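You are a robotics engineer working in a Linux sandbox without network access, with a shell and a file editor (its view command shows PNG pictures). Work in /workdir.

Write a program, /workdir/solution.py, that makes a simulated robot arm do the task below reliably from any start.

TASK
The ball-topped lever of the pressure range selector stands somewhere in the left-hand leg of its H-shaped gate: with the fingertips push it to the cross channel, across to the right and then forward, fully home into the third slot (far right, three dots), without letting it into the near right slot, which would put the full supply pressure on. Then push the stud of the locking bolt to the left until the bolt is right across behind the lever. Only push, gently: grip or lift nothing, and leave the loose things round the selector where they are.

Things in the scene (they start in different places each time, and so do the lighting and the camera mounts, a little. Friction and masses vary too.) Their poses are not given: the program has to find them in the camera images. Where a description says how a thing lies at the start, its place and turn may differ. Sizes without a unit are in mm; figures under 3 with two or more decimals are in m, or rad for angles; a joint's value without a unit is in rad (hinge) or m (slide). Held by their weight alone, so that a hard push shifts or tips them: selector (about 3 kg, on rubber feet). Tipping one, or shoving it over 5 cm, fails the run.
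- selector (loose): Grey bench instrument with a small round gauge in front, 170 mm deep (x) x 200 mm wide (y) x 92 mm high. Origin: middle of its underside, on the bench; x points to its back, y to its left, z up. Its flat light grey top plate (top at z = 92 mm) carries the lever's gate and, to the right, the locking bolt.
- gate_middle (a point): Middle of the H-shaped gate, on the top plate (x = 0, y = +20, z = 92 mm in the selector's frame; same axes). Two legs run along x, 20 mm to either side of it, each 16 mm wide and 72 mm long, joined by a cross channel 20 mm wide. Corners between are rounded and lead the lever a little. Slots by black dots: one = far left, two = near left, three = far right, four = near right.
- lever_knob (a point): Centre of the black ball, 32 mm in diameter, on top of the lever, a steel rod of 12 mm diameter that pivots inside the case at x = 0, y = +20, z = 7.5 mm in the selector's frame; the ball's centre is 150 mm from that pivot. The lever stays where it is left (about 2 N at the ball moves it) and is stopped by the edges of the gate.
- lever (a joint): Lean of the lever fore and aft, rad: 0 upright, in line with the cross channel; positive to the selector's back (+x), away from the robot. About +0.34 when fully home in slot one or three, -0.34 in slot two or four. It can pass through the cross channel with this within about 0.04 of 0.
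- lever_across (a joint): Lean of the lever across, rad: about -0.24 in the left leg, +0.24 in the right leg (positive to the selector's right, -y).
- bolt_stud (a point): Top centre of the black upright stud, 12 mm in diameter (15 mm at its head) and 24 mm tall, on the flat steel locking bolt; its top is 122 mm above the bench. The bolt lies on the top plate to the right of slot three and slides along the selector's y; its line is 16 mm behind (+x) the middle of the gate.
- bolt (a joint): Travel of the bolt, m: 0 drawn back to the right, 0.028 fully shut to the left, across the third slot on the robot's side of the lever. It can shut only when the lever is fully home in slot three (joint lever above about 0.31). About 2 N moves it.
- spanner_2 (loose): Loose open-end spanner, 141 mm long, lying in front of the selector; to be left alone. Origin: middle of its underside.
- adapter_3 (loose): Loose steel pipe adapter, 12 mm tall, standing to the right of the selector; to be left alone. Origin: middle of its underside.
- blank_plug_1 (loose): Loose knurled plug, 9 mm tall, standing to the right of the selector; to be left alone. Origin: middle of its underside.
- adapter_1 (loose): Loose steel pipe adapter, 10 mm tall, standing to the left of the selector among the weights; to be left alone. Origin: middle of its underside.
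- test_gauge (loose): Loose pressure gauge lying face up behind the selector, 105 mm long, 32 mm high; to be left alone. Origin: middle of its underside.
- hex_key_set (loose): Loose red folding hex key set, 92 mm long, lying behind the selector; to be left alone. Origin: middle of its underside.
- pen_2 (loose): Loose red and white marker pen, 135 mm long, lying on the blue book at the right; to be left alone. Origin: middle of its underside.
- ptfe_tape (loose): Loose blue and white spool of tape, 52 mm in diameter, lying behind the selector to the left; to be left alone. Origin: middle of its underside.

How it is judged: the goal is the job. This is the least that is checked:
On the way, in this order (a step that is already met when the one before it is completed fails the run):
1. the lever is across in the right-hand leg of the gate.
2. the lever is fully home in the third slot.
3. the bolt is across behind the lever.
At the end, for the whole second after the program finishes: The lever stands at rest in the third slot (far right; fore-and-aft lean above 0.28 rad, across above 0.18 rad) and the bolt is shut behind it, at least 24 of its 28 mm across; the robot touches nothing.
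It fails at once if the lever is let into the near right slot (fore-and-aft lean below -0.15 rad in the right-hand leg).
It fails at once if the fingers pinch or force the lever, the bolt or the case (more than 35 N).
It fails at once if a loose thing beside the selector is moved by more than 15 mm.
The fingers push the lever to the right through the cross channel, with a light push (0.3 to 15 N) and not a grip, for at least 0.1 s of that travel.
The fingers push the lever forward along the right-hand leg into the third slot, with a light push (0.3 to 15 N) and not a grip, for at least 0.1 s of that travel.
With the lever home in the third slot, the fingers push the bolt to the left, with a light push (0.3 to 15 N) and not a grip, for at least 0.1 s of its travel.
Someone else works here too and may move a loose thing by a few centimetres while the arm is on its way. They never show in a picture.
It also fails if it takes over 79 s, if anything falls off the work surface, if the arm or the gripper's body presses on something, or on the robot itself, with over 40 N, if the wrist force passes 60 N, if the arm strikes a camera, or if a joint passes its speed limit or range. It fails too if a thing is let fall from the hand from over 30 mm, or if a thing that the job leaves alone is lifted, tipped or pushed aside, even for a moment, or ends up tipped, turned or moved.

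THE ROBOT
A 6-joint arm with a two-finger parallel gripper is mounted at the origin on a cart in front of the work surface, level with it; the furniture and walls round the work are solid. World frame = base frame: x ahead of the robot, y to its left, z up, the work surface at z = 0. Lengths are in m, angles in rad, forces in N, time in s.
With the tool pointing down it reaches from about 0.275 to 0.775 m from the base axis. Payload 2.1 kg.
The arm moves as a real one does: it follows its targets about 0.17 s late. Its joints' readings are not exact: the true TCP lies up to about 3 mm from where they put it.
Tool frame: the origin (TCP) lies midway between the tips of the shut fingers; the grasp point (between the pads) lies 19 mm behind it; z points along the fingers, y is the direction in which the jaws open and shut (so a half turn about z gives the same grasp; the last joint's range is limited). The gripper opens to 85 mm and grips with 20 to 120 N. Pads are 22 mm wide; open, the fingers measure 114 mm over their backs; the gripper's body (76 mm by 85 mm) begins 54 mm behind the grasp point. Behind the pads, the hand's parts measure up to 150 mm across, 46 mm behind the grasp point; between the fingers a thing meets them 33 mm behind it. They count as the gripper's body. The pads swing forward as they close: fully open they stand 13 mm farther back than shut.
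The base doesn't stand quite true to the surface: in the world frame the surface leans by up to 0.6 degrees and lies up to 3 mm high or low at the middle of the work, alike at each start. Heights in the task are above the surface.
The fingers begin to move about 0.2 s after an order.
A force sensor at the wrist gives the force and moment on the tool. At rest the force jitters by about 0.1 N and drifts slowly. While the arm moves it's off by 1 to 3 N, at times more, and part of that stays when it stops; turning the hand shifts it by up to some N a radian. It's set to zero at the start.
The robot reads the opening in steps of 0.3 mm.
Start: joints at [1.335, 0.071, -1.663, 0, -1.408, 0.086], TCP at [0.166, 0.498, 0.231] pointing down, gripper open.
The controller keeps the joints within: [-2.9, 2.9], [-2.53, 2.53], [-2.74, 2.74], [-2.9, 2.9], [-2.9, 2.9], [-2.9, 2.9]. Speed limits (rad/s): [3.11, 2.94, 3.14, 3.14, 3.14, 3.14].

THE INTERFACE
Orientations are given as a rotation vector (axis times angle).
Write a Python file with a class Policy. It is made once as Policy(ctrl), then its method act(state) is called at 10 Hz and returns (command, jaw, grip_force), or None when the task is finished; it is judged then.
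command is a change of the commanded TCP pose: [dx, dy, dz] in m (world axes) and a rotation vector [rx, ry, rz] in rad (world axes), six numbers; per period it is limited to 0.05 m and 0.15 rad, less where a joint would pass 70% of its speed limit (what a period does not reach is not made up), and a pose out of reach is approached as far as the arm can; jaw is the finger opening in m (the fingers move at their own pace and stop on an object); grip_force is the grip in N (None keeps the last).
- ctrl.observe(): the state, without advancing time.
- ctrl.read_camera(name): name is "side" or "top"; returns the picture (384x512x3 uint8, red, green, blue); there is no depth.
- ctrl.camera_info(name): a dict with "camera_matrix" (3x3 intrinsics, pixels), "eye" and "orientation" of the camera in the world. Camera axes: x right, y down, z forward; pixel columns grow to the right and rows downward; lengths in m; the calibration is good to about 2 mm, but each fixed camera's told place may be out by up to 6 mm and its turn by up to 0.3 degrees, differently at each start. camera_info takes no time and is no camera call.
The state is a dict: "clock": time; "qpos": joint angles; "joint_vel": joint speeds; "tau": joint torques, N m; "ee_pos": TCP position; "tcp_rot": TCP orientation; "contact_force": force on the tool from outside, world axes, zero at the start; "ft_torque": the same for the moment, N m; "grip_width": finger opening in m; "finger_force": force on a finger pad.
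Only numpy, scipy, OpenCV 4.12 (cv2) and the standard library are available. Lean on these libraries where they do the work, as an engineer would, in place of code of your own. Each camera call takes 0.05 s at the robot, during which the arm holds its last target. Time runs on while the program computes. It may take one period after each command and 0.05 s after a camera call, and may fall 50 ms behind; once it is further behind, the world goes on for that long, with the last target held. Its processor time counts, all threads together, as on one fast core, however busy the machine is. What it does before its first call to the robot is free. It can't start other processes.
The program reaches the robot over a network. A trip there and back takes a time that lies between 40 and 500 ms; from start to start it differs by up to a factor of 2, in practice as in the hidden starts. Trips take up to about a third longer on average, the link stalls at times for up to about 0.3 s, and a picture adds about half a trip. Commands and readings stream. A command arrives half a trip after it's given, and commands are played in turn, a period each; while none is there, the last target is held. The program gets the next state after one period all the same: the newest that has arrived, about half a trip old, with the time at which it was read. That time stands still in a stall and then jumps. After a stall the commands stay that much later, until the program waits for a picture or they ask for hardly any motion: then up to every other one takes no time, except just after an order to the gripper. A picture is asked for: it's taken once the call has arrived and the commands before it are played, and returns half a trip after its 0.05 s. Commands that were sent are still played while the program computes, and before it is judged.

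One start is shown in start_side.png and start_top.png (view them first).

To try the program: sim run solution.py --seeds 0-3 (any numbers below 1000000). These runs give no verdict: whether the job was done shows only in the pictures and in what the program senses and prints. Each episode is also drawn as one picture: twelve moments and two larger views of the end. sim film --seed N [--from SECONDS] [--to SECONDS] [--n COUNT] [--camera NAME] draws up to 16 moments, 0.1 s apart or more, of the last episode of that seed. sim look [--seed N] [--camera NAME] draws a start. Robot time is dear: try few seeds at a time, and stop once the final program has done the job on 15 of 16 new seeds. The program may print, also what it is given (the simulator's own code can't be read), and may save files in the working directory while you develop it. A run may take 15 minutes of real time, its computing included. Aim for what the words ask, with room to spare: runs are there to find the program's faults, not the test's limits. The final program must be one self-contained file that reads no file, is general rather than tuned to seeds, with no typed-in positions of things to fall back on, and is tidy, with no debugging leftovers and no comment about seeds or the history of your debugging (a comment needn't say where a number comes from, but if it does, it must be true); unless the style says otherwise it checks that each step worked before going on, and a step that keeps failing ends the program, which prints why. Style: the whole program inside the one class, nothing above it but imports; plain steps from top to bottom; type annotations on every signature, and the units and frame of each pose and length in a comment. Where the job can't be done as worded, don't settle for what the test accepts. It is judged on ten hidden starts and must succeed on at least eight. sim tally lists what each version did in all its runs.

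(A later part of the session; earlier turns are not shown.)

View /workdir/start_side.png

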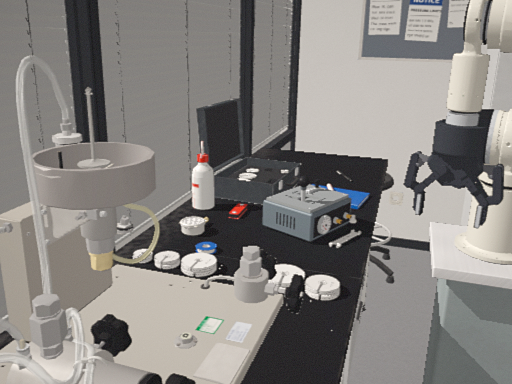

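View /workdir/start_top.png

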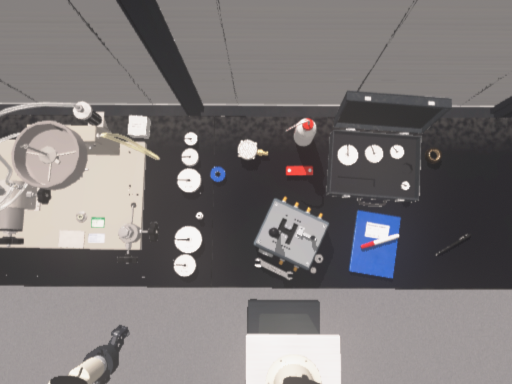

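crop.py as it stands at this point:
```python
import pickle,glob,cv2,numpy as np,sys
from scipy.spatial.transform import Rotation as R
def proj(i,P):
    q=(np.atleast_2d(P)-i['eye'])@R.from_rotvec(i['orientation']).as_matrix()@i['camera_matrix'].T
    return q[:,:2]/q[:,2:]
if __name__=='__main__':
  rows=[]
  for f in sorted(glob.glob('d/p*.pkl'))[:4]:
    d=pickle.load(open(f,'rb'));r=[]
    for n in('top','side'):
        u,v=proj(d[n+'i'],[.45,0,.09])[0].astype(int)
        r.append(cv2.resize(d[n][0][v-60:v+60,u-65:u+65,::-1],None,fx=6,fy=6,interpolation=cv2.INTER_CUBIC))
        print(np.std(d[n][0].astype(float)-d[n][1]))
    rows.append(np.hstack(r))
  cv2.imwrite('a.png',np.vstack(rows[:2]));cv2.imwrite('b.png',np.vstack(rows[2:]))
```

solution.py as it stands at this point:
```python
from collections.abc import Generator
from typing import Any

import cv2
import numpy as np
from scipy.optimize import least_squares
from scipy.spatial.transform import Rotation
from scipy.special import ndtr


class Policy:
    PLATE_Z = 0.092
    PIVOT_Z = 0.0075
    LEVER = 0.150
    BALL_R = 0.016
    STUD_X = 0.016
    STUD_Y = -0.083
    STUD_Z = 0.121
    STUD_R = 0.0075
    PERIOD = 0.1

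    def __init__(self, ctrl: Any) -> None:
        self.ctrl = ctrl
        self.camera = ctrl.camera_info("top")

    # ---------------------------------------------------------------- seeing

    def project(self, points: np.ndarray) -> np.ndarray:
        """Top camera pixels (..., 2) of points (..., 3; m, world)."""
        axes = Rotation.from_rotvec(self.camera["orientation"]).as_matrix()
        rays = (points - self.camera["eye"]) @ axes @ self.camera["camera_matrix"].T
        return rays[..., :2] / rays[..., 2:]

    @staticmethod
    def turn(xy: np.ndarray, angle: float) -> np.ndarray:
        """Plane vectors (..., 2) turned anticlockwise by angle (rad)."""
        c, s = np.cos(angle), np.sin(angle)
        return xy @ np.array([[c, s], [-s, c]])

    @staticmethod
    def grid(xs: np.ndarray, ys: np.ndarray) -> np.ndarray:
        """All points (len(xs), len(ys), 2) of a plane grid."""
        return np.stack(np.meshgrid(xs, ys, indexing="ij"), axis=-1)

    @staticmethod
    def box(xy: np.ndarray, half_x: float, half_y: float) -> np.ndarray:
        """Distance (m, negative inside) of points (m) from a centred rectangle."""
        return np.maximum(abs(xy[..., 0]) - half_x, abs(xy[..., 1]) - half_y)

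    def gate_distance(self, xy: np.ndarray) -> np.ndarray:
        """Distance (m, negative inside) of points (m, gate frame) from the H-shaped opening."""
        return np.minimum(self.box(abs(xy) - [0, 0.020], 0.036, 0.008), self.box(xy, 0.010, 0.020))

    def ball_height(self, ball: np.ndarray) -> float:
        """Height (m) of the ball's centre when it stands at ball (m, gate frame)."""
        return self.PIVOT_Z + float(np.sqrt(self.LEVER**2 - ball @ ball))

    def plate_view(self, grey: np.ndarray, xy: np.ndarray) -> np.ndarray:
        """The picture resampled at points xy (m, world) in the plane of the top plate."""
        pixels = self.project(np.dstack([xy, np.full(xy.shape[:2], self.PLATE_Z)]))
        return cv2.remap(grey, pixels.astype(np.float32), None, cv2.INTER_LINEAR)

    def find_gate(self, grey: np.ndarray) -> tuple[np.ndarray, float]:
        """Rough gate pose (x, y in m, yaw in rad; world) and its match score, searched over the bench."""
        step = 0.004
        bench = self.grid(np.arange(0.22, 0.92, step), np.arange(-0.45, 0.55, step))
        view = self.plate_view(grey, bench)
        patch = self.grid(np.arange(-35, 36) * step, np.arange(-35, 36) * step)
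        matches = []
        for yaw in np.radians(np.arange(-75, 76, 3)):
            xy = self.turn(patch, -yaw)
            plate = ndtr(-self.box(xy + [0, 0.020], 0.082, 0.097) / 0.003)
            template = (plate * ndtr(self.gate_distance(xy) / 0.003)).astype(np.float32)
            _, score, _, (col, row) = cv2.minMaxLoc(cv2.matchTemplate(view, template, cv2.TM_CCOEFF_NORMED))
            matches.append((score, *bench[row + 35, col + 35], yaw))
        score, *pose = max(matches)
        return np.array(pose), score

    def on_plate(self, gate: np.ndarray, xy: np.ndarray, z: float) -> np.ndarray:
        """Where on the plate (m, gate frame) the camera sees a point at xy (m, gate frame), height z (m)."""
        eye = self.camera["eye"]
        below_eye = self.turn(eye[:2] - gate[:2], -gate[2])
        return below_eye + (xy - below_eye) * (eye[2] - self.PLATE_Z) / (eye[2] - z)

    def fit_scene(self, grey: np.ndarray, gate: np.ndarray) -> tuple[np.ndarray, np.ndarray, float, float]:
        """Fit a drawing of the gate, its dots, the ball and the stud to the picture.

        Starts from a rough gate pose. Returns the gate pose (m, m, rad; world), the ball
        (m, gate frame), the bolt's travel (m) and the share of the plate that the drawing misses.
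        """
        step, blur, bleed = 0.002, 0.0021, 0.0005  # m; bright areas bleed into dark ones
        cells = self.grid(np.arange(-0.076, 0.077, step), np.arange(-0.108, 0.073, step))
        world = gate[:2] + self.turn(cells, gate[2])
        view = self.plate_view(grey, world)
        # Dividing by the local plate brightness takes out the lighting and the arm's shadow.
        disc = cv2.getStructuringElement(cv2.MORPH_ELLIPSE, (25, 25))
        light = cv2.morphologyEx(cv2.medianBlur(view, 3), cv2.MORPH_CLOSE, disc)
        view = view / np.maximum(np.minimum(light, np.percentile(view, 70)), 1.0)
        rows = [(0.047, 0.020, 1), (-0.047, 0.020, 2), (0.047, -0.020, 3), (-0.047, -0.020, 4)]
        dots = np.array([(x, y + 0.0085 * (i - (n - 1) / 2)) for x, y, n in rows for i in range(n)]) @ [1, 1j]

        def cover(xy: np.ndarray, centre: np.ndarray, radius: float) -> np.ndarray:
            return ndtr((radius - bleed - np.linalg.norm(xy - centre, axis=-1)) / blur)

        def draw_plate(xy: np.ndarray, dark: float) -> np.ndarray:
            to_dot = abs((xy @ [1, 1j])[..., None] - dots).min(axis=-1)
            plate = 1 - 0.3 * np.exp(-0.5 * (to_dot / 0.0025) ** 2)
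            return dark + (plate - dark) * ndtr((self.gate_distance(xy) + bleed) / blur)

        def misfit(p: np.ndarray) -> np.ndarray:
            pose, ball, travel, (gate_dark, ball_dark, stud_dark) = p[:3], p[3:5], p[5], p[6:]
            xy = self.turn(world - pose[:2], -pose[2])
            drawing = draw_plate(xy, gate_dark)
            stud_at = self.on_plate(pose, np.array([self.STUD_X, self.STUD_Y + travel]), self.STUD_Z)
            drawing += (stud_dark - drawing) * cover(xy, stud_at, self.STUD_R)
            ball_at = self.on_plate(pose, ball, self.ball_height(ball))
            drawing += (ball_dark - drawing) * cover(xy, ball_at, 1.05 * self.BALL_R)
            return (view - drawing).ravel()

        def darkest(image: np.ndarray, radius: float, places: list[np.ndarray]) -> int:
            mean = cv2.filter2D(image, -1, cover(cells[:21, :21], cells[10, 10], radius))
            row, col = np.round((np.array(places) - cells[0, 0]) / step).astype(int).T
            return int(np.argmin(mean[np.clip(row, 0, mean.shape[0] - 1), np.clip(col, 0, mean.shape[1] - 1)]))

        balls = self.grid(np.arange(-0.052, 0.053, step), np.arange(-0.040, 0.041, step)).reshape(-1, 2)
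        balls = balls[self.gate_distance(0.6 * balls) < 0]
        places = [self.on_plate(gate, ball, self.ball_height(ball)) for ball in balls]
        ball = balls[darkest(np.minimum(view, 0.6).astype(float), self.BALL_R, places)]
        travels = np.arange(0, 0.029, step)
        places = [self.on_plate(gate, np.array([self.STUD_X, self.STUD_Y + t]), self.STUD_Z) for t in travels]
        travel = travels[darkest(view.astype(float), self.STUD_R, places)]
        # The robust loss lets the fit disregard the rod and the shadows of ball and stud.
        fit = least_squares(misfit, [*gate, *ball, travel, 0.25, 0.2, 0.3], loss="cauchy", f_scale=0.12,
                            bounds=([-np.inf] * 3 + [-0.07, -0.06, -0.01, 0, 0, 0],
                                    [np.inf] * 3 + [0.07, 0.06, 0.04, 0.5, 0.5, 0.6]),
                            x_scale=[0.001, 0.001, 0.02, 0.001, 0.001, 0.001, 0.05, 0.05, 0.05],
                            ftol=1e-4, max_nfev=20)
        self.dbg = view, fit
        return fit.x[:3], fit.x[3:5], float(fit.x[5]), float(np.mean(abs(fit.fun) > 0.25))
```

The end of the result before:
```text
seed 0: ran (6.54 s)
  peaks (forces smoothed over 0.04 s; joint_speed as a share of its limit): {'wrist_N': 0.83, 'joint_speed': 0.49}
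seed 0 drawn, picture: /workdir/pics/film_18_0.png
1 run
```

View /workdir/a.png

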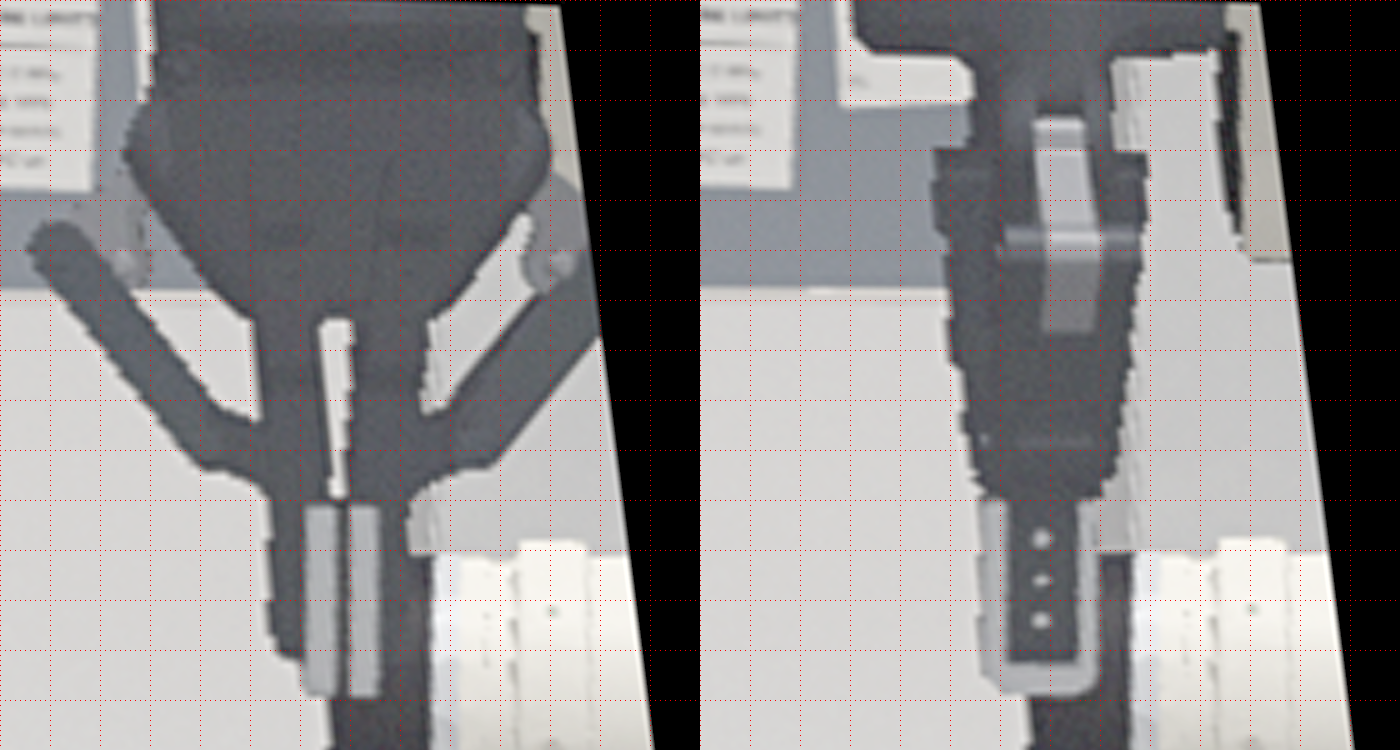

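```bash
cd /workdir; python - <<'E'
v=open('vis.py').read()
see=v[v.index('    # ---------------------------------------------------------------- seeing'):].replace("        self.dbg = view, fit\n","")
head='''from collections.abc import Generator
from typing import Any

import cv2
import numpy as np
from scipy.optimize import least_squares
from scipy.spatial.transform import Rotation
from scipy.special import ndtr


class Policy:
    """Moves the selector's lever into slot three and shuts the bolt, with the side of the shut fingertips.

    The hand pushes, steps back and looks. Where the top camera then sees the ball shows how far
    camera and arm disagree, and later pushes allow for that. The two end stops are found by feel.

    Lengths are in m, angles in rad, forces in N, times in s. The world frame is the robot's base
    frame. The gate frame lies in the middle of the gate, x to the selector's back, y to its left.
    Heights are above the bench. Steps that take time are generators of one command per period.
    """

    Steps = Generator[np.ndarray, None, Any]

    # The selector (m; x and y in the gate frame).
    PLATE_Z = 0.092
    PIVOT_Z = 0.0075
    LEVER = 0.150  # pivot to the ball's centre
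    BALL_R = 0.016
    BALL_RIGHT_Y = -0.035  # ball, with the lever in the middle of the right leg
    BALL_HOME = np.array([0.0485, -0.033])  # ball, with the lever at the end of slot three
    STUD_X = 0.016
    STUD_Y = -0.088  # with the bolt drawn back
    STUD_Z = 0.121  # its head
    STUD_R = 0.0075  # its head
    BOLT_TRAVEL = 0.028

    # The hand (m).
    PAD_HALF_WIDTH = 0.011  # TCP to the pushing side of the pads
    PAD_ASIDE = 0.003  # sideways aim that puts the contact on one pad, not on the seam
    SENSOR_ARM = 0.175  # wrist sensor to the contact
    CLEAR_Z = 0.197  # fingertip height that clears the ball
    BALL_PUSH_Z = 0.135  # fingertip height for pushing the ball
    STUD_PUSH_Z = 0.109  # fingertip height for pushing the stud
    STAND_BACK = 0.170  # from the gate towards the base, out of the camera's way

    # Pushing.
    DOUBT = 0.016  # m, allowance for the camera-to-arm offset until it is measured
    GAP = 0.008  # m, left between the fingers and a thing on the way down
    CREEP = 0.0025  # m, last stretch before an end stop, taken slowly
    STOP_FORCE = 5.0  # N, means an end stop
    JAM_FORCE = 9.0  # N, breaks off a push
    TRIES = 4
    PERIOD = 0.1  # s
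    LAST_PUSH_TIME = 68.0  # s, no push is begun later

    def __init__(self, ctrl: Any) -> None:
        self.ctrl = ctrl
        self.camera = ctrl.camera_info("top")
        self.state = ctrl.observe()
        self.position = np.array(self.state["ee_pos"])  # commanded TCP (m, world)
        self.rotation = Rotation.from_rotvec(self.state["tcp_rot"])  # commanded TCP (world)
        self.gate = np.zeros(3)  # as last seen: x, y (m) and yaw (rad), world
        self.ball = np.zeros(2)  # as last seen (m, gate frame)
        self.bolt = 0.0  # travel as last seen (m)
        self.offset = np.zeros(2)  # the arm's reading of a place minus the camera's (m, world)
        self.measured = [False, False]  # whether the offset is known along the gate's x and y
        self.free_moment = np.zeros(3)  # wrist moment with nothing touched (N m, world)
        self.steps = self.job()

    def act(self, state: dict[str, Any]) -> tuple[np.ndarray, float, float] | None:
        self.state = state
        try:
            return next(self.steps), 0.0, 20.0
        except StopIteration:
            print("Done: the lever is home in slot three and the bolt is shut.")
        except RuntimeError as reason:
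            print(f"Stopped: {reason}.")
        return None

    # ---------------------------------------------------------------- the job

    def job(self) -> Steps:
        yield from self.look()
        yield from self.step_back_and_look(next_axis=0)
        yield from self.lever_to_channel()
        yield from self.lever_across()
        yield from self.lever_home()
        yield from self.shut_bolt()

    def lever_to_channel(self) -> Steps:
        """Push the lever along the left leg until it is in line with the cross channel."""
        for _ in range(self.TRIES):
            travel = -self.ball[0]  # m, along the gate's x
            if not self.measured[0]:
                # Even a lever already in line gets a push, long enough to be sure of meeting it.
                travel = np.copysign(max(abs(travel), 0.75 * self.DOUBT), travel)
            yield from self.push_ball(axis=0, travel=travel)
            if self.measured[0] and abs(self.ball[0]) < 0.003:
                return
        raise RuntimeError("the lever could not be lined up with the cross channel")

    def lever_across(self) -> Steps:
        """Push the lever through the cross channel, stopping well short until the offset is known."""
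        for _ in range(self.TRIES):
            if abs(self.ball[0]) > 0.006:
                yield from self.lever_to_channel()
            goal = self.BALL_RIGHT_Y + (0.0 if self.measured[1] else self.DOUBT)  # m, gate y
            yield from self.push_ball(axis=1, travel=goal - self.ball[1])
            if self.ball[1] < self.BALL_RIGHT_Y + 0.0025:
                return
        raise RuntimeError("the lever did not get across to the right leg")

    def lever_home(self) -> Steps:
        """Push the lever forward until it is felt and seen to be at the end of slot three."""
        for _ in range(self.TRIES):
            _, felt = yield from self.push(self.ball, self.BALL_HOME, self.BALL_R, self.BALL_PUSH_Z,
                                           axis=0, to_stop=True)
            yield from self.step_back_and_look(next_axis=1)
            if felt and self.is_home():
                return
        raise RuntimeError("the lever did not go fully home into slot three")

    def shut_bolt(self) -> Steps:
        """Push the stud to the left until the bolt is felt and seen to be at its stop."""
        shut = np.array([self.STUD_X, self.STUD_Y + self.BOLT_TRAVEL])  # stud (m, gate frame)
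        for _ in range(self.TRIES):
            stud = np.array([self.STUD_X, self.STUD_Y + min(self.bolt, self.BOLT_TRAVEL - 0.004)])
            _, felt = yield from self.push(stud, shut, self.STUD_R, self.STUD_PUSH_Z, axis=1, to_stop=True)
            yield from self.step_back_and_look(next_axis=1)
            if not self.is_home():
                raise RuntimeError("the lever is no longer home in slot three")
            if felt and self.bolt > self.BOLT_TRAVEL - 0.004:
                return
        raise RuntimeError("the bolt did not shut")

    def is_home(self) -> bool:
        return bool(self.ball[0] > self.BALL_HOME[0] - 0.003 and self.ball[1] < self.BALL_HOME[1] + 0.005)

    # ---------------------------------------------------------------- pushing

    def push_ball(self, axis: int, travel: float) -> Steps:
        """Push the ball by travel (m) along a gate axis, look, and update the offset from where it stopped."""
        start = self.ball
        goal = start + travel * np.eye(2)[axis]  # m, gate frame
        ahead = self.turn(np.sign(travel) * np.eye(2)[axis], self.gate[2])  # unit vector, world
        tcp, jammed = yield from self.push(start, goal, self.BALL_R, self.BALL_PUSH_Z, axis, to_stop=False)
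        yield from self.step_back_and_look(next_axis=1 - axis if self.measured[axis] or axis == 0 else axis)
        moved = (self.ball - start)[axis] * np.sign(travel) > 0.002
        # For a ball that was not met, the gap left is a lower bound, which lengthens the next push.
        gap = (self.to_world(self.ball) - tcp) @ ahead - self.BALL_R - self.PAD_HALF_WIDTH
        if not jammed:
            self.offset -= gap * ahead
            self.measured[axis] |= bool(moved)

    def push(self, start: np.ndarray, goal: np.ndarray, radius: float, z: float, axis: int, to_stop: bool) -> Steps:
        """Push a round thing of a radius (m) from start to goal (m, gate frame), fingertips at height z (m).

        With to_stop, the push ends in a creep up to the end stop at the goal. Returns where
        the TCP ended (m, world x and y) and whether the thing was felt to resist.
        """
        if self.state["clock"] > self.LAST_PUSH_TIME:
            raise RuntimeError("there is no time left for another push")
        along = np.sign((goal - start)[axis]) * np.eye(2)[axis]  # unit vector, gate frame
        ahead = np.append(self.turn(along, self.gate[2]), 0.0)  # the same, world
        aside = self.PAD_ASIDE * self.measured[1 - axis] * np.eye(2)[1 - axis]
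        contact = aside - (radius + self.PAD_HALF_WIDTH) * along  # TCP from the thing (m, gate frame)
        run_up = self.GAP + (0.0 if self.measured[axis] else self.DOUBT)
        begin = self.to_world(start + contact - run_up * along)
        end = self.to_world(goal + contact - self.CREEP * to_stop * along)

        yield from self.move(np.append(begin, self.CLEAR_Z), 0.25, self.hand_rotation(axis))
        yield from self.hold(0.1)
        yield from self.move(np.append(begin, z), 0.10)
        yield from self.hold(0.2)
        self.free_moment = np.array(self.state["ft_torque"])
        resisted = False
        for command in self.move(np.append(end, z), 0.03):
            yield command
            resisted = self.push_force(ahead) > self.JAM_FORCE
            if resisted:
                break
        if not resisted:
            yield from self.settle()
            if to_stop:
                resisted = yield from self.creep(ahead)
        tcp = np.array(self.state["ee_pos"][:2])
        yield from self.move(np.append(tcp, z) - self.GAP * ahead, 0.06)
        yield from self.hold(0.1)
        yield from self.move(np.append(self.position[:2], self.CLEAR_Z), 0.15)
        return tcp, resisted

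    def creep(self, ahead: np.ndarray) -> Steps:
        """Advance at 1 mm/s along ahead (unit vector, world); returns whether an end stop was felt."""
        step = 0.001 * self.PERIOD * ahead  # m, world
        limit = self.position @ ahead + self.CREEP + 0.006  # m, along ahead
        last_clock = -1.0
        while self.push_force(ahead) < self.STOP_FORCE:
            if self.position @ ahead > limit:
                return False
            # A stalled link brings no new force reading, so the hand waits for one.
            fresh, last_clock = self.state["clock"] > last_clock, self.state["clock"]
            yield self.command(step * fresh, np.zeros(3))
        return True

    def push_force(self, ahead: np.ndarray) -> float:
        """Fingertip push (N) along ahead (unit vector, world), from the wrist moment, which drifts little."""
        moment = self.state["ft_torque"] - self.free_moment
        return float(moment @ np.cross([0, 0, 1], ahead)) / self.SENSOR_ARM

    # ---------------------------------------------------------------- moving

    def to_world(self, xy: np.ndarray) -> np.ndarray:
        """The arm's coordinates (m, world) of a point xy (m, gate frame)."""
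        return self.gate[:2] + self.turn(xy, self.gate[2]) + self.offset

    def hand_rotation(self, axis: int) -> Rotation:
        """Tool rotation (world): pointing down, with the sides of the pads facing along a gate axis."""
        return Rotation.from_euler("xz", [np.pi, self.gate[2] + axis * np.pi / 2])

    def command(self, shift: np.ndarray, twist: np.ndarray) -> np.ndarray:
        """One period's command from a shift (m) and a rotation vector (rad) in world axes."""
        self.position = self.position + shift
        self.rotation = Rotation.from_rotvec(twist) * self.rotation
        return np.concatenate([shift, twist])

    def move(self, position: np.ndarray, speed: float, rotation: Rotation | None = None) -> Steps:
        """Move smoothly and straight to position (m, world) and rotation, at a mean speed (m/s)."""
        shift = position - self.position
        twist = np.zeros(3) if rotation is None else (rotation * self.rotation.inv()).as_rotvec()
        duration = max(np.linalg.norm(shift) / speed, np.linalg.norm(twist) / 0.9)
        phases = np.linspace(0, np.pi, int(duration / self.PERIOD) + 3)
        for share in np.diff(-np.cos(phases)) / 2:
            yield self.command(share * shift, share * twist)

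    def hold(self, duration: float) -> Steps:
        """Hold the target for duration (s)."""
        for _ in range(round(duration / self.PERIOD)):
            yield np.zeros(6)

    def settle(self) -> Steps:
        """Wait until the readings show the arm at rest at its target, or for 2 s."""
        for _ in range(20):
            near = np.linalg.norm(self.state["ee_pos"] - self.position) < 0.002
            if near and np.abs(self.state["joint_vel"]).max() < 0.005:
                return
            yield np.zeros(6)

    def step_back_and_look(self, next_axis: int) -> Steps:
        """Clear the camera's view, turning the hand for the next push on the way, and look."""
        spot = self.gate[:2] * (1 - self.STAND_BACK / np.linalg.norm(self.gate[:2]))  # m, world
        yield from self.move(np.append(spot, self.CLEAR_Z + 0.01), 0.25, self.hand_rotation(next_axis))
        yield from self.hold(0.1)
        yield from self.look()

'''
see=see.replace('''    def project(''','''    def look(self) -> Steps:
        """Measure the gate, the ball and the bolt in a fresh picture."""
        for _ in range(self.TRIES):
            grey = self.ctrl.read_camera("top").mean(axis=2).astype(np.float32)
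            gate, score = self.find_gate(grey)
            gate, ball, bolt, missed = self.fit_scene(grey, gate)
            if score > 0.5 and missed < 0.2:
                self.gate, self.ball, self.bolt = gate, ball, bolt
                print(f"{self.state['clock']:4.1f} s: gate at ({gate[0]:.3f}, {gate[1]:.3f}) m, "
                      f"ball at ({1e3 * ball[0]:.1f}, {1e3 * ball[1]:.1f}) mm in it, bolt at {1e3 * bolt:.1f} mm")
                return
            yield from self.hold(0.5)
        raise RuntimeError("the selector's gate cannot be made out in the top camera")

    def project(''')
open('solution.py','w').write(head+see)
E
cat > wrap.txt <<'E'

Base=Policy
import pickle,time
class Policy(Base):
    def __init__(s,c):
        s.log=[];s.tag=str(int(time.time()*1e6))[-9:];s.n=0;s.ah=None;s.pk=[0,0,0]
        class C:
            def __getattr__(_,k):return getattr(c,k)
            def read_camera(_,n):
                im=c.read_camera(n);s.log.append({'top':[im],'topi':s.camera,'st':s.state});return im
        super().__init__(C());s.tr=[]
    def act(s,st):
        r=super().act(st);s.tr.append((st,s.position.copy()))
        if s.ah is not None and st['ee_pos'][2]<.18: s.pk=np.maximum(s.pk,[abs(s.push_force(s.ah)),st['finger_force'],0])
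        if r is None:
            for i,d in enumerate(s.log):pickle.dump(d,open('d/r%s_%d.pkl'%(s.tag,i),'wb'))
            pickle.dump(s.tr,open('d/t%s.pkl'%s.tag,'wb'));print(s.tag)
        return r
    def push_force(s,a):
        s.ah=a;return super().push_force(a)
    def push(s,start,goal,radius,z,axis,to_stop):
        s.pk=[0,0,0];s.ah=None
        tcp,res=yield from super().push(start,goal,radius,z,axis,to_stop)
        g=s.turn(tcp-s.offset-s.gate[:2],-s.gate[2])
        print('     push ax',axis,'past goal %.1f'%(1e3*((g-goal)[axis]*np.sign((goal-start)[axis])+radius+.011)),res,'peak',np.round(s.pk[:2],1),'off',(s.turn(s.offset,-s.gate[2])*1e3).round(1),'yaw %.3f'%s.gate[2])
        return tcp,res
E
cat solution.py wrap.txt > dev.py; sim run dev.py --seeds 0-2
```

```text
seed 0: ran (54.75 s, 0.86 s of it while the program computed)
  peaks (forces smoothed over 0.04 s; joint_speed as a share of its limit): {'wrist_N': 6.28, 'joint_speed': 0.4}
  printed:
     0.0 s: gate at (0.598, 0.039) m, ball at (27.8, 33.4) mm in it, bolt at 4.0 mm
     2.6 s: gate at (0.598, 0.039) m, ball at (27.7, 33.5) mm in it, bolt at 4.0 mm
         push ax 0 past goal -0.2 False peak [2.2 1.2] off [0. 0.] yaw -0.168
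    10.4 s: gate at (0.598, 0.039) m, ball at (4.6, 33.5) mm in it, bolt at 3.9 mm
         push ax 0 past goal -0.2 False peak [1.5 0.8] off [-4.1  0. ] yaw -0.164
    17.9 s: gate at (0.598, 0.039) m, ball at (0.3, 33.4) mm in it, bolt at 3.8 mm
         push ax 1 past goal -0.3 False peak [2.3 1.2] off [-4.2  0. ] yaw -0.164
    25.3 s: gate at (0.598, 0.039) m, ball at (-1.8, -22.7) mm in it, bolt at 3.8 mm
         push ax 1 past goal -0.5 False peak [1.6 0.7] off [-4.1  4. ] yaw -0.162
    31.8 s: gate at (0.598, 0.039) m, ball at (-0.9, -33.8) mm in it, bolt at 3.9 mm
         push ax 0 past goal 2.1 True peak [5.7 2.6] off [-4.1  3.4] yaw -0.164
    44.7 s: gate at (0.598, 0.039) m, ball at (48.3, -33.8) mm in it, bolt at 3.9 mm
         push ax 1 past goal -0.4 True peak [5.9 2.8] off [-4.1  3.4] yaw -0.164
    53.1 s: gate at (0.598, 0.039) m, ball at (48.4, -34.0) mm in it, bolt at 29.2 mm
    Done: the lever is home in slot three and the bolt is shut.
    787490929
seed 1: ran (55.36 s, 0.7 s of it while the program computed)
  peaks (forces smoothed over 0.04 s; joint_speed as a share of its limit): {'wrist_N': 6.15, 'joint_speed': 0.41}
  printed:
     0.0 s: gate at (0.631, 0.158) m, ball at (-18.5, 35.1) mm in it, bolt at 5.4 mm
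     2.4 s: gate at (0.631, 0.158) m, ball at (-18.5, 35.1) mm in it, bolt at 5.4 mm
         push ax 0 past goal -0.0 False peak [1.8 1. ] off [0. 0.] yaw -0.004
     9.4 s: gate at (0.631, 0.158) m, ball at (-4.6, 35.3) mm in it, bolt at 5.4 mm
         push ax 0 past goal -0.2 False peak [1.4 0.8] off [ 4.8 -0. ] yaw -0.003
    16.6 s: gate at (0.631, 0.158) m, ball at (0.1, 34.8) mm in it, bolt at 5.5 mm
         push ax 1 past goal -0.4 False peak [2.1 1.2] off [ 4.5 -0. ] yaw -0.003
    24.0 s: gate at (0.631, 0.158) m, ball at (0.7, -12.8) mm in it, bolt at 5.4 mm
         push ax 1 past goal -0.5 False peak [1.6 0.7] off [ 4.5 -5.9] yaw -0.002
    30.9 s: gate at (0.631, 0.158) m, ball at (0.6, -34.4) mm in it, bolt at 5.4 mm
         push ax 0 past goal 0.5 True peak [5.7 2.6] off [ 4.5 -6. ] yaw -0.004
    41.5 s: gate at (0.631, 0.158) m, ball at (48.3, -34.2) mm in it, bolt at 5.4 mm
         push ax 1 past goal 2.8 True peak [5.8 2.9] off [ 4.5 -6. ] yaw -0.003
    53.6 s: gate at (0.631, 0.158) m, ball at (48.1, -34.3) mm in it, bolt at 29.8 mm
    Done: the lever is home in slot three and the bolt is shut.
    787490832
seed 2: ran (48.77 s, 0.67 s of it while the program computed)
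  peaks (forces smoothed over 0.04 s; joint_speed as a share of its limit): {'wrist_N': 6.51, 'joint_speed': 0.41}
  printed:
     0.0 s: gate at (0.479, 0.167) m, ball at (8.8, 33.7) mm in it, bolt at 0.6 mm
     2.2 s: gate at (0.479, 0.167) m, ball at (8.8, 33.8) mm in it, bolt at 0.6 mm
         push ax 0 past goal -0.3 False peak [1.7 0.8] off [0. 0.] yaw -0.064
     9.6 s: gate at (0.479, 0.167) m, ball at (2.9, 33.5) mm in it, bolt at 0.6 mm
         push ax 1 past goal -0.4 False peak [2.3 1.2] off [-5.6  0. ] yaw -0.063
    17.1 s: gate at (0.479, 0.167) m, ball at (3.3, -19.6) mm in it, bolt at 0.7 mm
         push ax 1 past goal -0.5 False peak [1.5 0.7] off [-5.6  1. ] yaw -0.064
    23.8 s: gate at (0.478, 0.167) m, ball at (2.7, -33.1) mm in it, bolt at 0.8 mm
         push ax 0 past goal 1.7 True peak [5.8 2.7] off [-5.6 -0.4] yaw -0.064
    36.1 s: gate at (0.478, 0.167) m, ball at (48.8, -34.1) mm in it, bolt at 0.8 mm
         push ax 1 past goal 1.9 True peak [6.  2.9] off [-5.6 -0.4] yaw -0.065
    47.1 s: gate at (0.479, 0.167) m, ball at (48.8, -34.0) mm in it, bolt at 28.5 mm
    Done: the lever is home in slot three and the bolt is shut.
    787490600
seed 0 drawn, picture: /workdir/pics/film_21_0.png
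seed 1 drawn, picture: /workdir/pics/film_21_1.png
seed 2 drawn, picture: /workdir/pics/film_21_2.png
3 run
```

```bash
cd /workdir; cat > df.py <<'E'
import pickle,glob,cv2,numpy as np,sys
from crop import proj
rows=[]
for t in sys.argv[1:]:
    fs=sorted(glob.glob('d/r%s_*.pkl'%t),key=lambda f:int(f.split('_')[1][:-4]));D=[pickle.load(open(f,'rb')) for f in fs]
    I=[d['top'][0][100:300,160:420,::-1].astype(int) for d in D]
    r=[I[0],abs(I[1]-I[0]),abs(I[2]-I[1]),abs(I[-1]-I[2])]
    r=[cv2.resize(x.astype('u1'),(390,300)) for x in r]
    from solution import Policy
    class C:
        def camera_info(s,n):return D[0]['topi']
        def observe(s):return D[0]['st']
    p=Policy(C());g,_=p.find_gate(D[-1]['top'][0].mean(2).astype('f4'))
    xy=g[:2]+p.turn(p.grid(np.linspace(.1,-.1,300),np.linspace(.08,-.12,300)),g[2])
    r.append(p.plate_view(D[-1]['top'][0][...,::-1].copy(),xy));rows.append(np.hstack(r))
cv2.imwrite('a.png',np.vstack(rows))
E
python df.py 787490929 787490832 787490600
```

View /workdir/a.png

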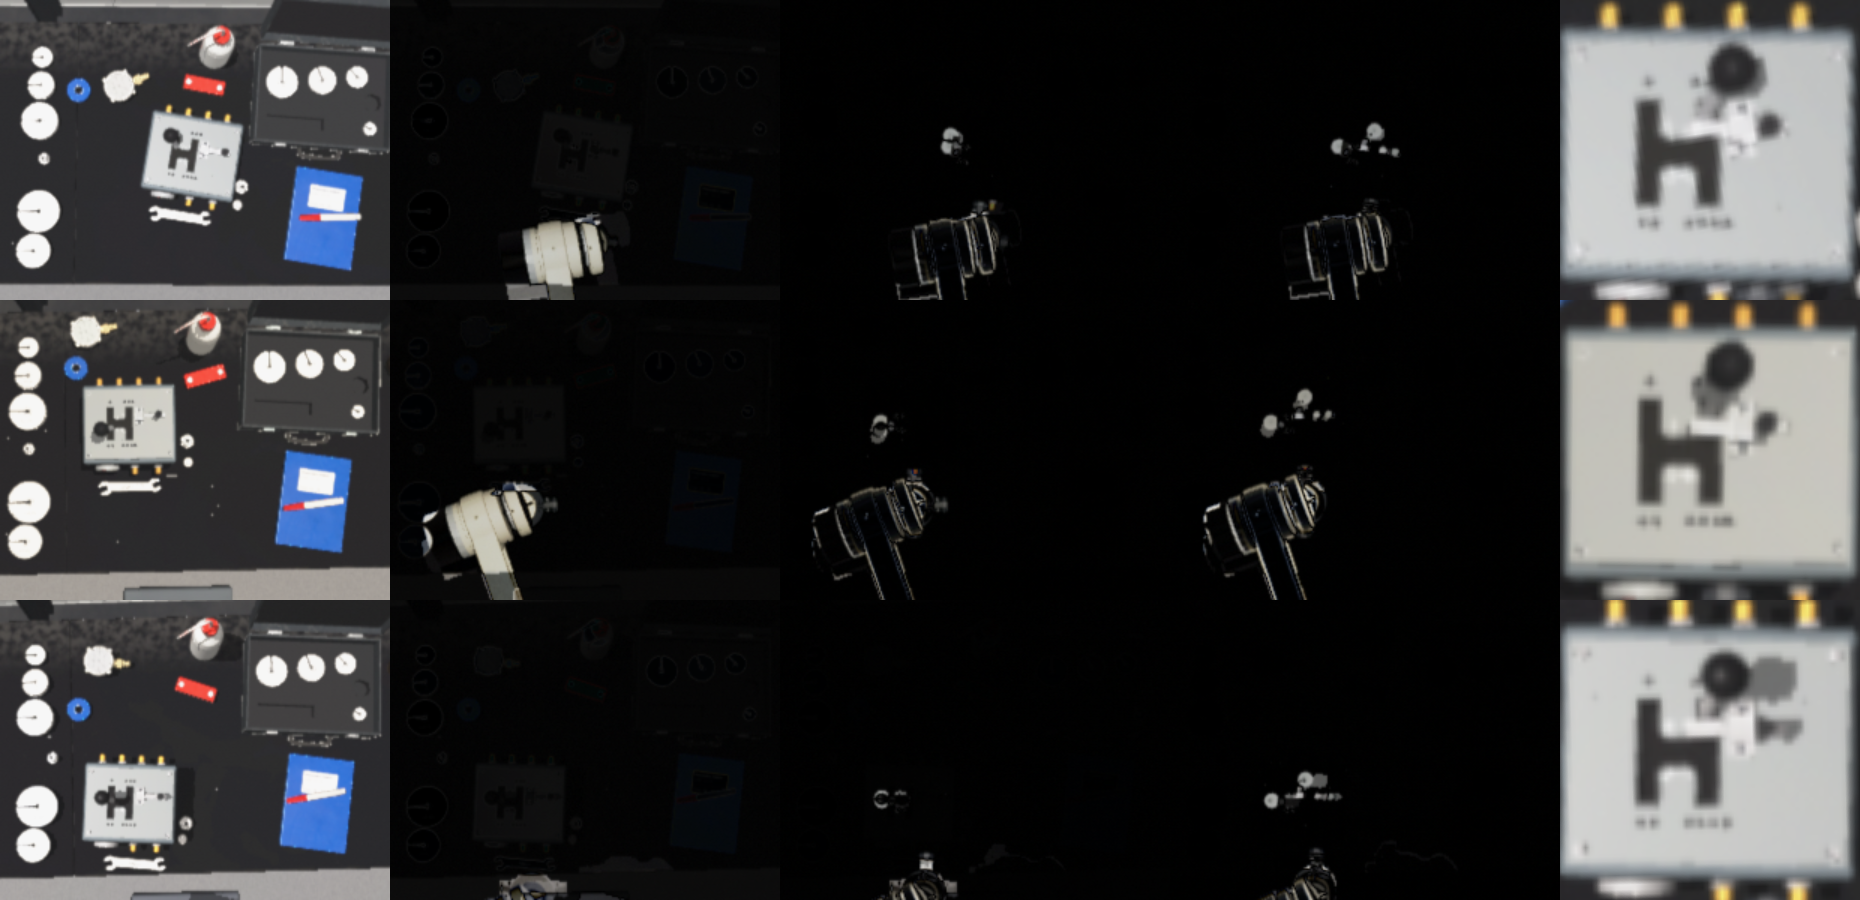

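```bash
cd /workdir; python - <<'E'
s=open('solution.py').read()
def r(a,b):
    global s
    assert a in s,a
    s=s.replace(a,b)
r("self.step_back_and_look(next_axis=0)","self.step_back_and_look(self.hand_rotation(axis=0))")
r("(next_axis=1)","()")
r("(next_axis=1 - axis if self.measured[axis] or axis == 0 else axis)","()")
r("next_axis: int) -> Steps:","rotation: Rotation | None = None) -> Steps:")
r("Clear the camera's view, turning the hand for the next push on the way, and look.","Clear the camera's view, turning the hand to rotation (world) if one is given, and look.")
r("self.hand_rotation(next_axis))","rotation)")
r("        start = self.ball\n","        start, gate_before = self.ball, self.gate\n")
r("""        if not jammed:
            self.offset""","""        selector_shifted = np.linalg.norm((self.gate - gate_before)[:2]) > 0.004
        if not jammed and not selector_shifted:
            self.offset""")
r("> 0.006:\n                yield from self.lever_to","> 0.005:\n                yield from self.lever_to")
r("BALL_RIGHT_Y = -0.035 ","BALL_RIGHT_Y = -0.0355 ")
r("self.BALL_RIGHT_Y + 0.0025","self.BALL_RIGHT_Y + 0.003")
r("np.append(end, z), 0.03)","np.append(end, z), 0.035)")
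open('solution.py','w').write(s)
E
cat solution.py wrap.txt > dev.py; sim run dev.py --seeds 8-15
```

```text
seed 8: ran (47.67 s, 0.55 s of it while the program computed)
  peaks (forces smoothed over 0.04 s; joint_speed as a share of its limit): {'wrist_N': 6.31, 'joint_speed': 0.46}
  printed:
     0.0 s: gate at (0.516, 0.109) m, ball at (33.0, 34.4) mm in it, bolt at 3.0 mm
     2.2 s: gate at (0.516, 0.109) m, ball at (33.0, 34.5) mm in it, bolt at 3.0 mm
         push ax 0 past goal -0.2 False peak [2.4 1.2] off [0. 0.] yaw 0.002
     9.3 s: gate at (0.516, 0.109) m, ball at (0.7, 35.0) mm in it, bolt at 3.0 mm
         push ax 1 past goal -0.3 False peak [2.4 1.2] off [-0.4  0. ] yaw 0.002
    17.3 s: gate at (0.516, 0.109) m, ball at (0.7, -23.7) mm in it, bolt at 3.1 mm
         push ax 1 past goal -0.5 False peak [1.6 0.7] off [-0.4  4.6] yaw 0.003
    22.6 s: gate at (0.516, 0.109) m, ball at (0.2, -35.0) mm in it, bolt at 3.1 mm
         push ax 0 past goal 2.0 True peak [5.6 2.6] off [-0.4  4.7] yaw 0.003
    35.0 s: gate at (0.516, 0.109) m, ball at (48.8, -34.0) mm in it, bolt at 3.1 mm
         push ax 1 past goal 1.0 True peak [6.1 2.9] off [-0.4  4.7] yaw 0.003
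    46.1 s: gate at (0.516, 0.109) m, ball at (49.1, -33.8) mm in it, bolt at 29.6 mm
    Done: the lever is home in slot three and the bolt is shut.
    872578019
seed 9: ran (52.89 s, 0.72 s of it while the program computed)
  peaks (forces smoothed over 0.04 s; joint_speed as a share of its limit): {'wrist_N': 6.4, 'joint_speed': 0.42}
  printed:
     0.0 s: gate at (0.636, 0.134) m, ball at (18.3, 33.4) mm in it, bolt at 5.0 mm
     2.5 s: gate at (0.636, 0.134) m, ball at (18.4, 33.5) mm in it, bolt at 5.0 mm
         push ax 0 past goal -0.2 False peak [1.9 1. ] off [0. 0.] yaw -0.071
     8.9 s: gate at (0.636, 0.134) m, ball at (7.5, 33.3) mm in it, bolt at 5.1 mm
         push ax 0 past goal -0.2 False peak [1.5 0.8] off [-7.3 -0. ] yaw -0.072
    14.5 s: gate at (0.636, 0.134) m, ball at (-0.1, 32.9) mm in it, bolt at 5.1 mm
         push ax 1 past goal -0.5 False peak [2.1 1.2] off [-7. -0.] yaw -0.073
    22.4 s: gate at (0.636, 0.134) m, ball at (0.8, -17.7) mm in it, bolt at 5.2 mm
         push ax 1 past goal -0.6 False peak [1.5 0.7] off [-7.  -1.2] yaw -0.071
    27.8 s: gate at (0.636, 0.134) m, ball at (-0.3, -35.0) mm in it, bolt at 5.3 mm
         push ax 0 past goal 0.9 True peak [5.6 2.6] off [-7. -1.] yaw -0.070
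    39.0 s: gate at (0.636, 0.134) m, ball at (48.1, -34.5) mm in it, bolt at 5.3 mm
         push ax 1 past goal 2.2 True peak [5.9 2.9] off [-7.  -1.1] yaw -0.075
    51.2 s: gate at (0.636, 0.134) m, ball at (48.1, -34.5) mm in it, bolt at 30.0 mm
    Done: the lever is home in slot three and the bolt is shut.
    872549089
seed 10: ran (54.53 s, 0.75 s of it while the program computed)
  peaks (forces smoothed over 0.04 s; joint_speed as a share of its limit): {'wrist_N': 6.41, 'joint_speed': 0.45}
  printed:
     0.0 s: gate at (0.596, 0.047) m, ball at (1.1, 38.0) mm in it, bolt at 6.6 mm
     2.6 s: gate at (0.596, 0.047) m, ball at (1.1, 38.1) mm in it, bolt at 6.6 mm
         push ax 0 past goal -0.2 False peak [1.6 0.8] off [0. 0.] yaw -0.125
     8.9 s: gate at (0.596, 0.047) m, ball at (-9.9, 38.7) mm in it, bolt at 6.5 mm
         push ax 0 past goal -0.2 False peak [1.7 0.9] off [-0.9 -0. ] yaw -0.126
    14.1 s: gate at (0.596, 0.047) m, ball at (-0.4, 38.6) mm in it, bolt at 6.5 mm
         push ax 1 past goal -0.3 False peak [2.5 1.3] off [-0.6  0. ] yaw -0.125
    22.2 s: gate at (0.596, 0.047) m, ball at (-0.7, -17.6) mm in it, bolt at 6.6 mm
         push ax 1 past goal -0.5 False peak [1.6 0.7] off [-0.6 -1.5] yaw -0.126
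    27.7 s: gate at (0.596, 0.047) m, ball at (-1.1, -34.9) mm in it, bolt at 6.5 mm
         push ax 0 past goal 1.8 True peak [5.6 2.6] off [-0.6 -1.6] yaw -0.125
    39.9 s: gate at (0.596, 0.047) m, ball at (49.2, -34.4) mm in it, bolt at 6.7 mm
         push ax 1 past goal 3.0 True peak [6.  2.9] off [-0.6 -1.6] yaw -0.127
    52.7 s: gate at (0.596, 0.047) m, ball at (49.2, -34.6) mm in it, bolt at 30.6 mm
    Done: the lever is home in slot three and the bolt is shut.
    872546239
seed 11: ran (52.9 s, 0.72 s of it while the program computed)
  peaks (forces smoothed over 0.04 s; joint_speed as a share of its limit): {'wrist_N': 7.34, 'joint_speed': 0.46}
  printed:
     0.0 s: gate at (0.533, 0.056) m, ball at (-31.2, 33.4) mm in it, bolt at 1.1 mm
     2.5 s: gate at (0.533, 0.056) m, ball at (-31.2, 33.4) mm in it, bolt at 1.1 mm
         push ax 0 past goal -0.2 False peak [2.3 1.2] off [0. 0.] yaw -0.480
     8.8 s: gate at (0.533, 0.056) m, ball at (-5.4, 33.2) mm in it, bolt at 1.1 mm
         push ax 0 past goal -0.3 False peak [1.6 0.8] off [ 5.4 -0. ] yaw -0.478
    13.9 s: gate at (0.533, 0.056) m, ball at (-0.1, 33.4) mm in it, bolt at 1.2 mm
         push ax 1 past goal -0.3 False peak [2.2 1.2] off [ 5.2 -0. ] yaw -0.476
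    22.0 s: gate at (0.533, 0.056) m, ball at (-1.5, -24.7) mm in it, bolt at 1.3 mm
         push ax 1 past goal -0.5 False peak [1.4 0.7] off [5.2 5.6] yaw -0.478
    27.4 s: gate at (0.533, 0.056) m, ball at (-1.4, -35.7) mm in it, bolt at 1.3 mm
         push ax 0 past goal 1.7 True peak [5.6 2.6] off [5.2 6.2] yaw -0.478
    39.8 s: gate at (0.533, 0.056) m, ball at (48.9, -34.8) mm in it, bolt at 1.2 mm
         push ax 1 past goal 1.5 True peak [6.7 3.3] off [5.2 6.2] yaw -0.474
    51.2 s: gate at (0.533, 0.056) m, ball at (49.0, -34.6) mm in it, bolt at 29.3 mm
    Done: the lever is home in slot three and the bolt is shut.
    872549089
seed 12: ran (48.03 s, 0.72 s of it while the program computed)
  peaks (forces smoothed over 0.04 s; joint_speed as a share of its limit): {'wrist_N': 7.24, 'joint_speed': 0.45}
  printed:
     0.0 s: gate at (0.542, 0.060) m, ball at (-15.1, 35.4) mm in it, bolt at 5.6 mm
     2.6 s: gate at (0.542, 0.060) m, ball at (-15.1, 35.4) mm in it, bolt at 5.6 mm
         push ax 0 past goal -0.4 False peak [1.8 1. ] off [0. 0.] yaw -0.660
     8.5 s: gate at (0.542, 0.060) m, ball at (-2.9, 35.0) mm in it, bolt at 5.5 mm
         push ax 1 past goal -0.3 False peak [2.3 1.2] off [ 2.6 -0. ] yaw -0.658
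    16.6 s: gate at (0.541, 0.060) m, ball at (-3.0, -15.3) mm in it, bolt at 5.7 mm
         push ax 1 past goal -0.4 False peak [1.4 0.7] off [ 2.6 -3.8] yaw -0.658
    22.2 s: gate at (0.542, 0.060) m, ball at (-2.1, -35.4) mm in it, bolt at 5.7 mm
         push ax 0 past goal 0.5 True peak [5.8 2.7] off [ 2.6 -3.3] yaw -0.657
    33.3 s: gate at (0.542, 0.060) m, ball at (48.1, -35.0) mm in it, bolt at 5.7 mm
         push ax 1 past goal 3.4 True peak [6.4 3.2] off [ 2.6 -3.3] yaw -0.659
    46.3 s: gate at (0.542, 0.060) m, ball at (48.0, -35.0) mm in it, bolt at 30.6 mm
    Done: the lever is home in slot three and the bolt is shut.
    926813202
seed 13: ran (54.13 s, 0.85 s of it while the program computed)
  peaks (forces smoothed over 0.04 s; joint_speed as a share of its limit): {'wrist_N': 6.59, 'joint_speed': 0.44}
  printed:
     0.0 s: gate at (0.587, 0.125) m, ball at (-37.7, 33.8) mm in it, bolt at 4.8 mm
     2.4 s: gate at (0.587, 0.125) m, ball at (-37.7, 33.9) mm in it, bolt at 4.8 mm
         push ax 0 past goal -0.1 False peak [2.8 1.5] off [0. 0.] yaw -0.179
     8.6 s: gate at (0.587, 0.125) m, ball at (4.2, 33.8) mm in it, bolt at 4.8 mm
         push ax 0 past goal -0.4 False peak [1.6 0.8] off [-4.3  0. ] yaw -0.179
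    14.1 s: gate at (0.587, 0.125) m, ball at (0.6, 34.0) mm in it, bolt at 4.8 mm
         push ax 1 past goal -0.3 False peak [2.5 1.3] off [-4.6 -0. ] yaw -0.179
    22.3 s: gate at (0.587, 0.125) m, ball at (2.2, -17.4) mm in it, bolt at 4.8 mm
         push ax 1 past goal -0.4 False peak [1.7 0.7] off [-4.6 -1.7] yaw -0.178
    28.0 s: gate at (0.587, 0.125) m, ball at (-0.2, -35.2) mm in it, bolt at 4.8 mm
         push ax 0 past goal 1.6 True peak [5.8 2.7] off [-4.6 -1.6] yaw -0.177
    40.0 s: gate at (0.587, 0.125) m, ball at (48.5, -34.2) mm in it, bolt at 4.9 mm
         push ax 1 past goal 2.7 True peak [6.1 3. ] off [-4.6 -1.6] yaw -0.180
    52.5 s: gate at (0.587, 0.125) m, ball at (48.5, -34.3) mm in it, bolt at 29.8 mm
    Done: the lever is home in slot three and the bolt is shut.
    931463245
seed 14: ran (55.47 s, 0.76 s of it while the program computed)
  peaks (forces smoothed over 0.04 s; joint_speed as a share of its limit): {'wrist_N': 6.65, 'joint_speed': 0.45}
  printed:
     0.0 s: gate at (0.499, 0.138) m, ball at (14.0, 34.8) mm in it, bolt at 5.4 mm
     2.3 s: gate at (0.499, 0.138) m, ball at (13.5, 35.3) mm in it, bolt at 5.4 mm
         push ax 0 past goal -0.3 False peak [1.7 0.9] off [0. 0.] yaw 0.421
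     8.5 s: gate at (0.499, 0.138) m, ball at (3.4, 35.8) mm in it, bolt at 5.3 mm
         push ax 0 past goal -0.5 False peak [1.5 0.8] off [-3.  0.] yaw 0.423
    14.0 s: gate at (0.499, 0.138) m, ball at (0.2, 35.4) mm in it, bolt at 5.3 mm
         push ax 1 past goal -0.3 False peak [2.3 1.3] off [-2.8  0. ] yaw 0.421
    22.1 s: gate at (0.499, 0.138) m, ball at (1.1, -12.8) mm in it, bolt at 5.3 mm
         push ax 1 past goal -0.5 False peak [1.7 0.7] off [-2.8 -6.2] yaw 0.426
    27.6 s: gate at (0.499, 0.138) m, ball at (-1.3, -36.2) mm in it, bolt at 5.5 mm
         push ax 0 past goal 2.8 True peak [5.8 2.6] off [-2.8 -4.9] yaw 0.421
    40.9 s: gate at (0.499, 0.138) m, ball at (49.8, -36.3) mm in it, bolt at 5.5 mm
         push ax 1 past goal 2.5 True peak [6.3 2.9] off [-2.8 -4.9] yaw 0.421
    53.7 s: gate at (0.499, 0.138) m, ball at (49.8, -36.3) mm in it, bolt at 29.8 mm
    Done: the lever is home in slot three and the bolt is shut.
    934525253
seed 15: ran (52.78 s, 0.69 s of it while the program computed)
  peaks (forces smoothed over 0.04 s; joint_speed as a share of its limit): {'wrist_N': 6.44, 'joint_speed': 0.45}
  printed:
     0.0 s: gate at (0.563, 0.106) m, ball at (5.6, 36.8) mm in it, bolt at 5.4 mm
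     2.4 s: gate at (0.563, 0.106) m, ball at (5.6, 36.9) mm in it, bolt at 5.4 mm
         push ax 0 past goal -0.2 False peak [1.7 0.9] off [0. 0.] yaw -0.092
     8.7 s: gate at (0.563, 0.106) m, ball at (-7.2, 37.4) mm in it, bolt at 5.4 mm
         push ax 0 past goal -0.2 False peak [1.6 0.9] off [0.9 0. ] yaw -0.093
    13.9 s: gate at (0.563, 0.106) m, ball at (-0.3, 37.0) mm in it, bolt at 5.4 mm
         push ax 1 past goal -0.3 False peak [2.2 1.2] off [1. 0.] yaw -0.092
    21.9 s: gate at (0.563, 0.106) m, ball at (0.8, -17.4) mm in it, bolt at 5.5 mm
         push ax 1 past goal -0.5 False peak [1.5 0.7] off [ 1.  -1.7] yaw -0.093
    27.4 s: gate at (0.563, 0.106) m, ball at (0.6, -34.9) mm in it, bolt at 5.4 mm
         push ax 0 past goal 0.8 True peak [5.6 2.6] off [ 1.  -1.9] yaw -0.092
    38.9 s: gate at (0.563, 0.106) m, ball at (48.5, -34.1) mm in it, bolt at 5.4 mm
         push ax 1 past goal 2.5 True peak [6.2 2.9] off [ 1.  -1.9] yaw -0.092
    51.1 s: gate at (0.563, 0.106) m, ball at (48.7, -34.0) mm in it, bolt at 30.7 mm
    Done: the lever is home in slot three and the bolt is shut.
    938604097
seed 8 drawn, picture: /workdir/pics/film_29_8.png
seed 9 drawn, picture: /workdir/pics/film_29_9.png
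seed 10 drawn, picture: /workdir/pics/film_29_10.png
seed 11 drawn, picture: /workdir/pics/film_29_11.png
seed 12 drawn, picture: /workdir/pics/film_29_12.png
seed 13 drawn, picture: /workdir/pics/film_29_13.png
seed 14 drawn, picture: /workdir/pics/film_29_14.png
seed 15 drawn, picture: /workdir/pics/film_29_15.png
8 run
```

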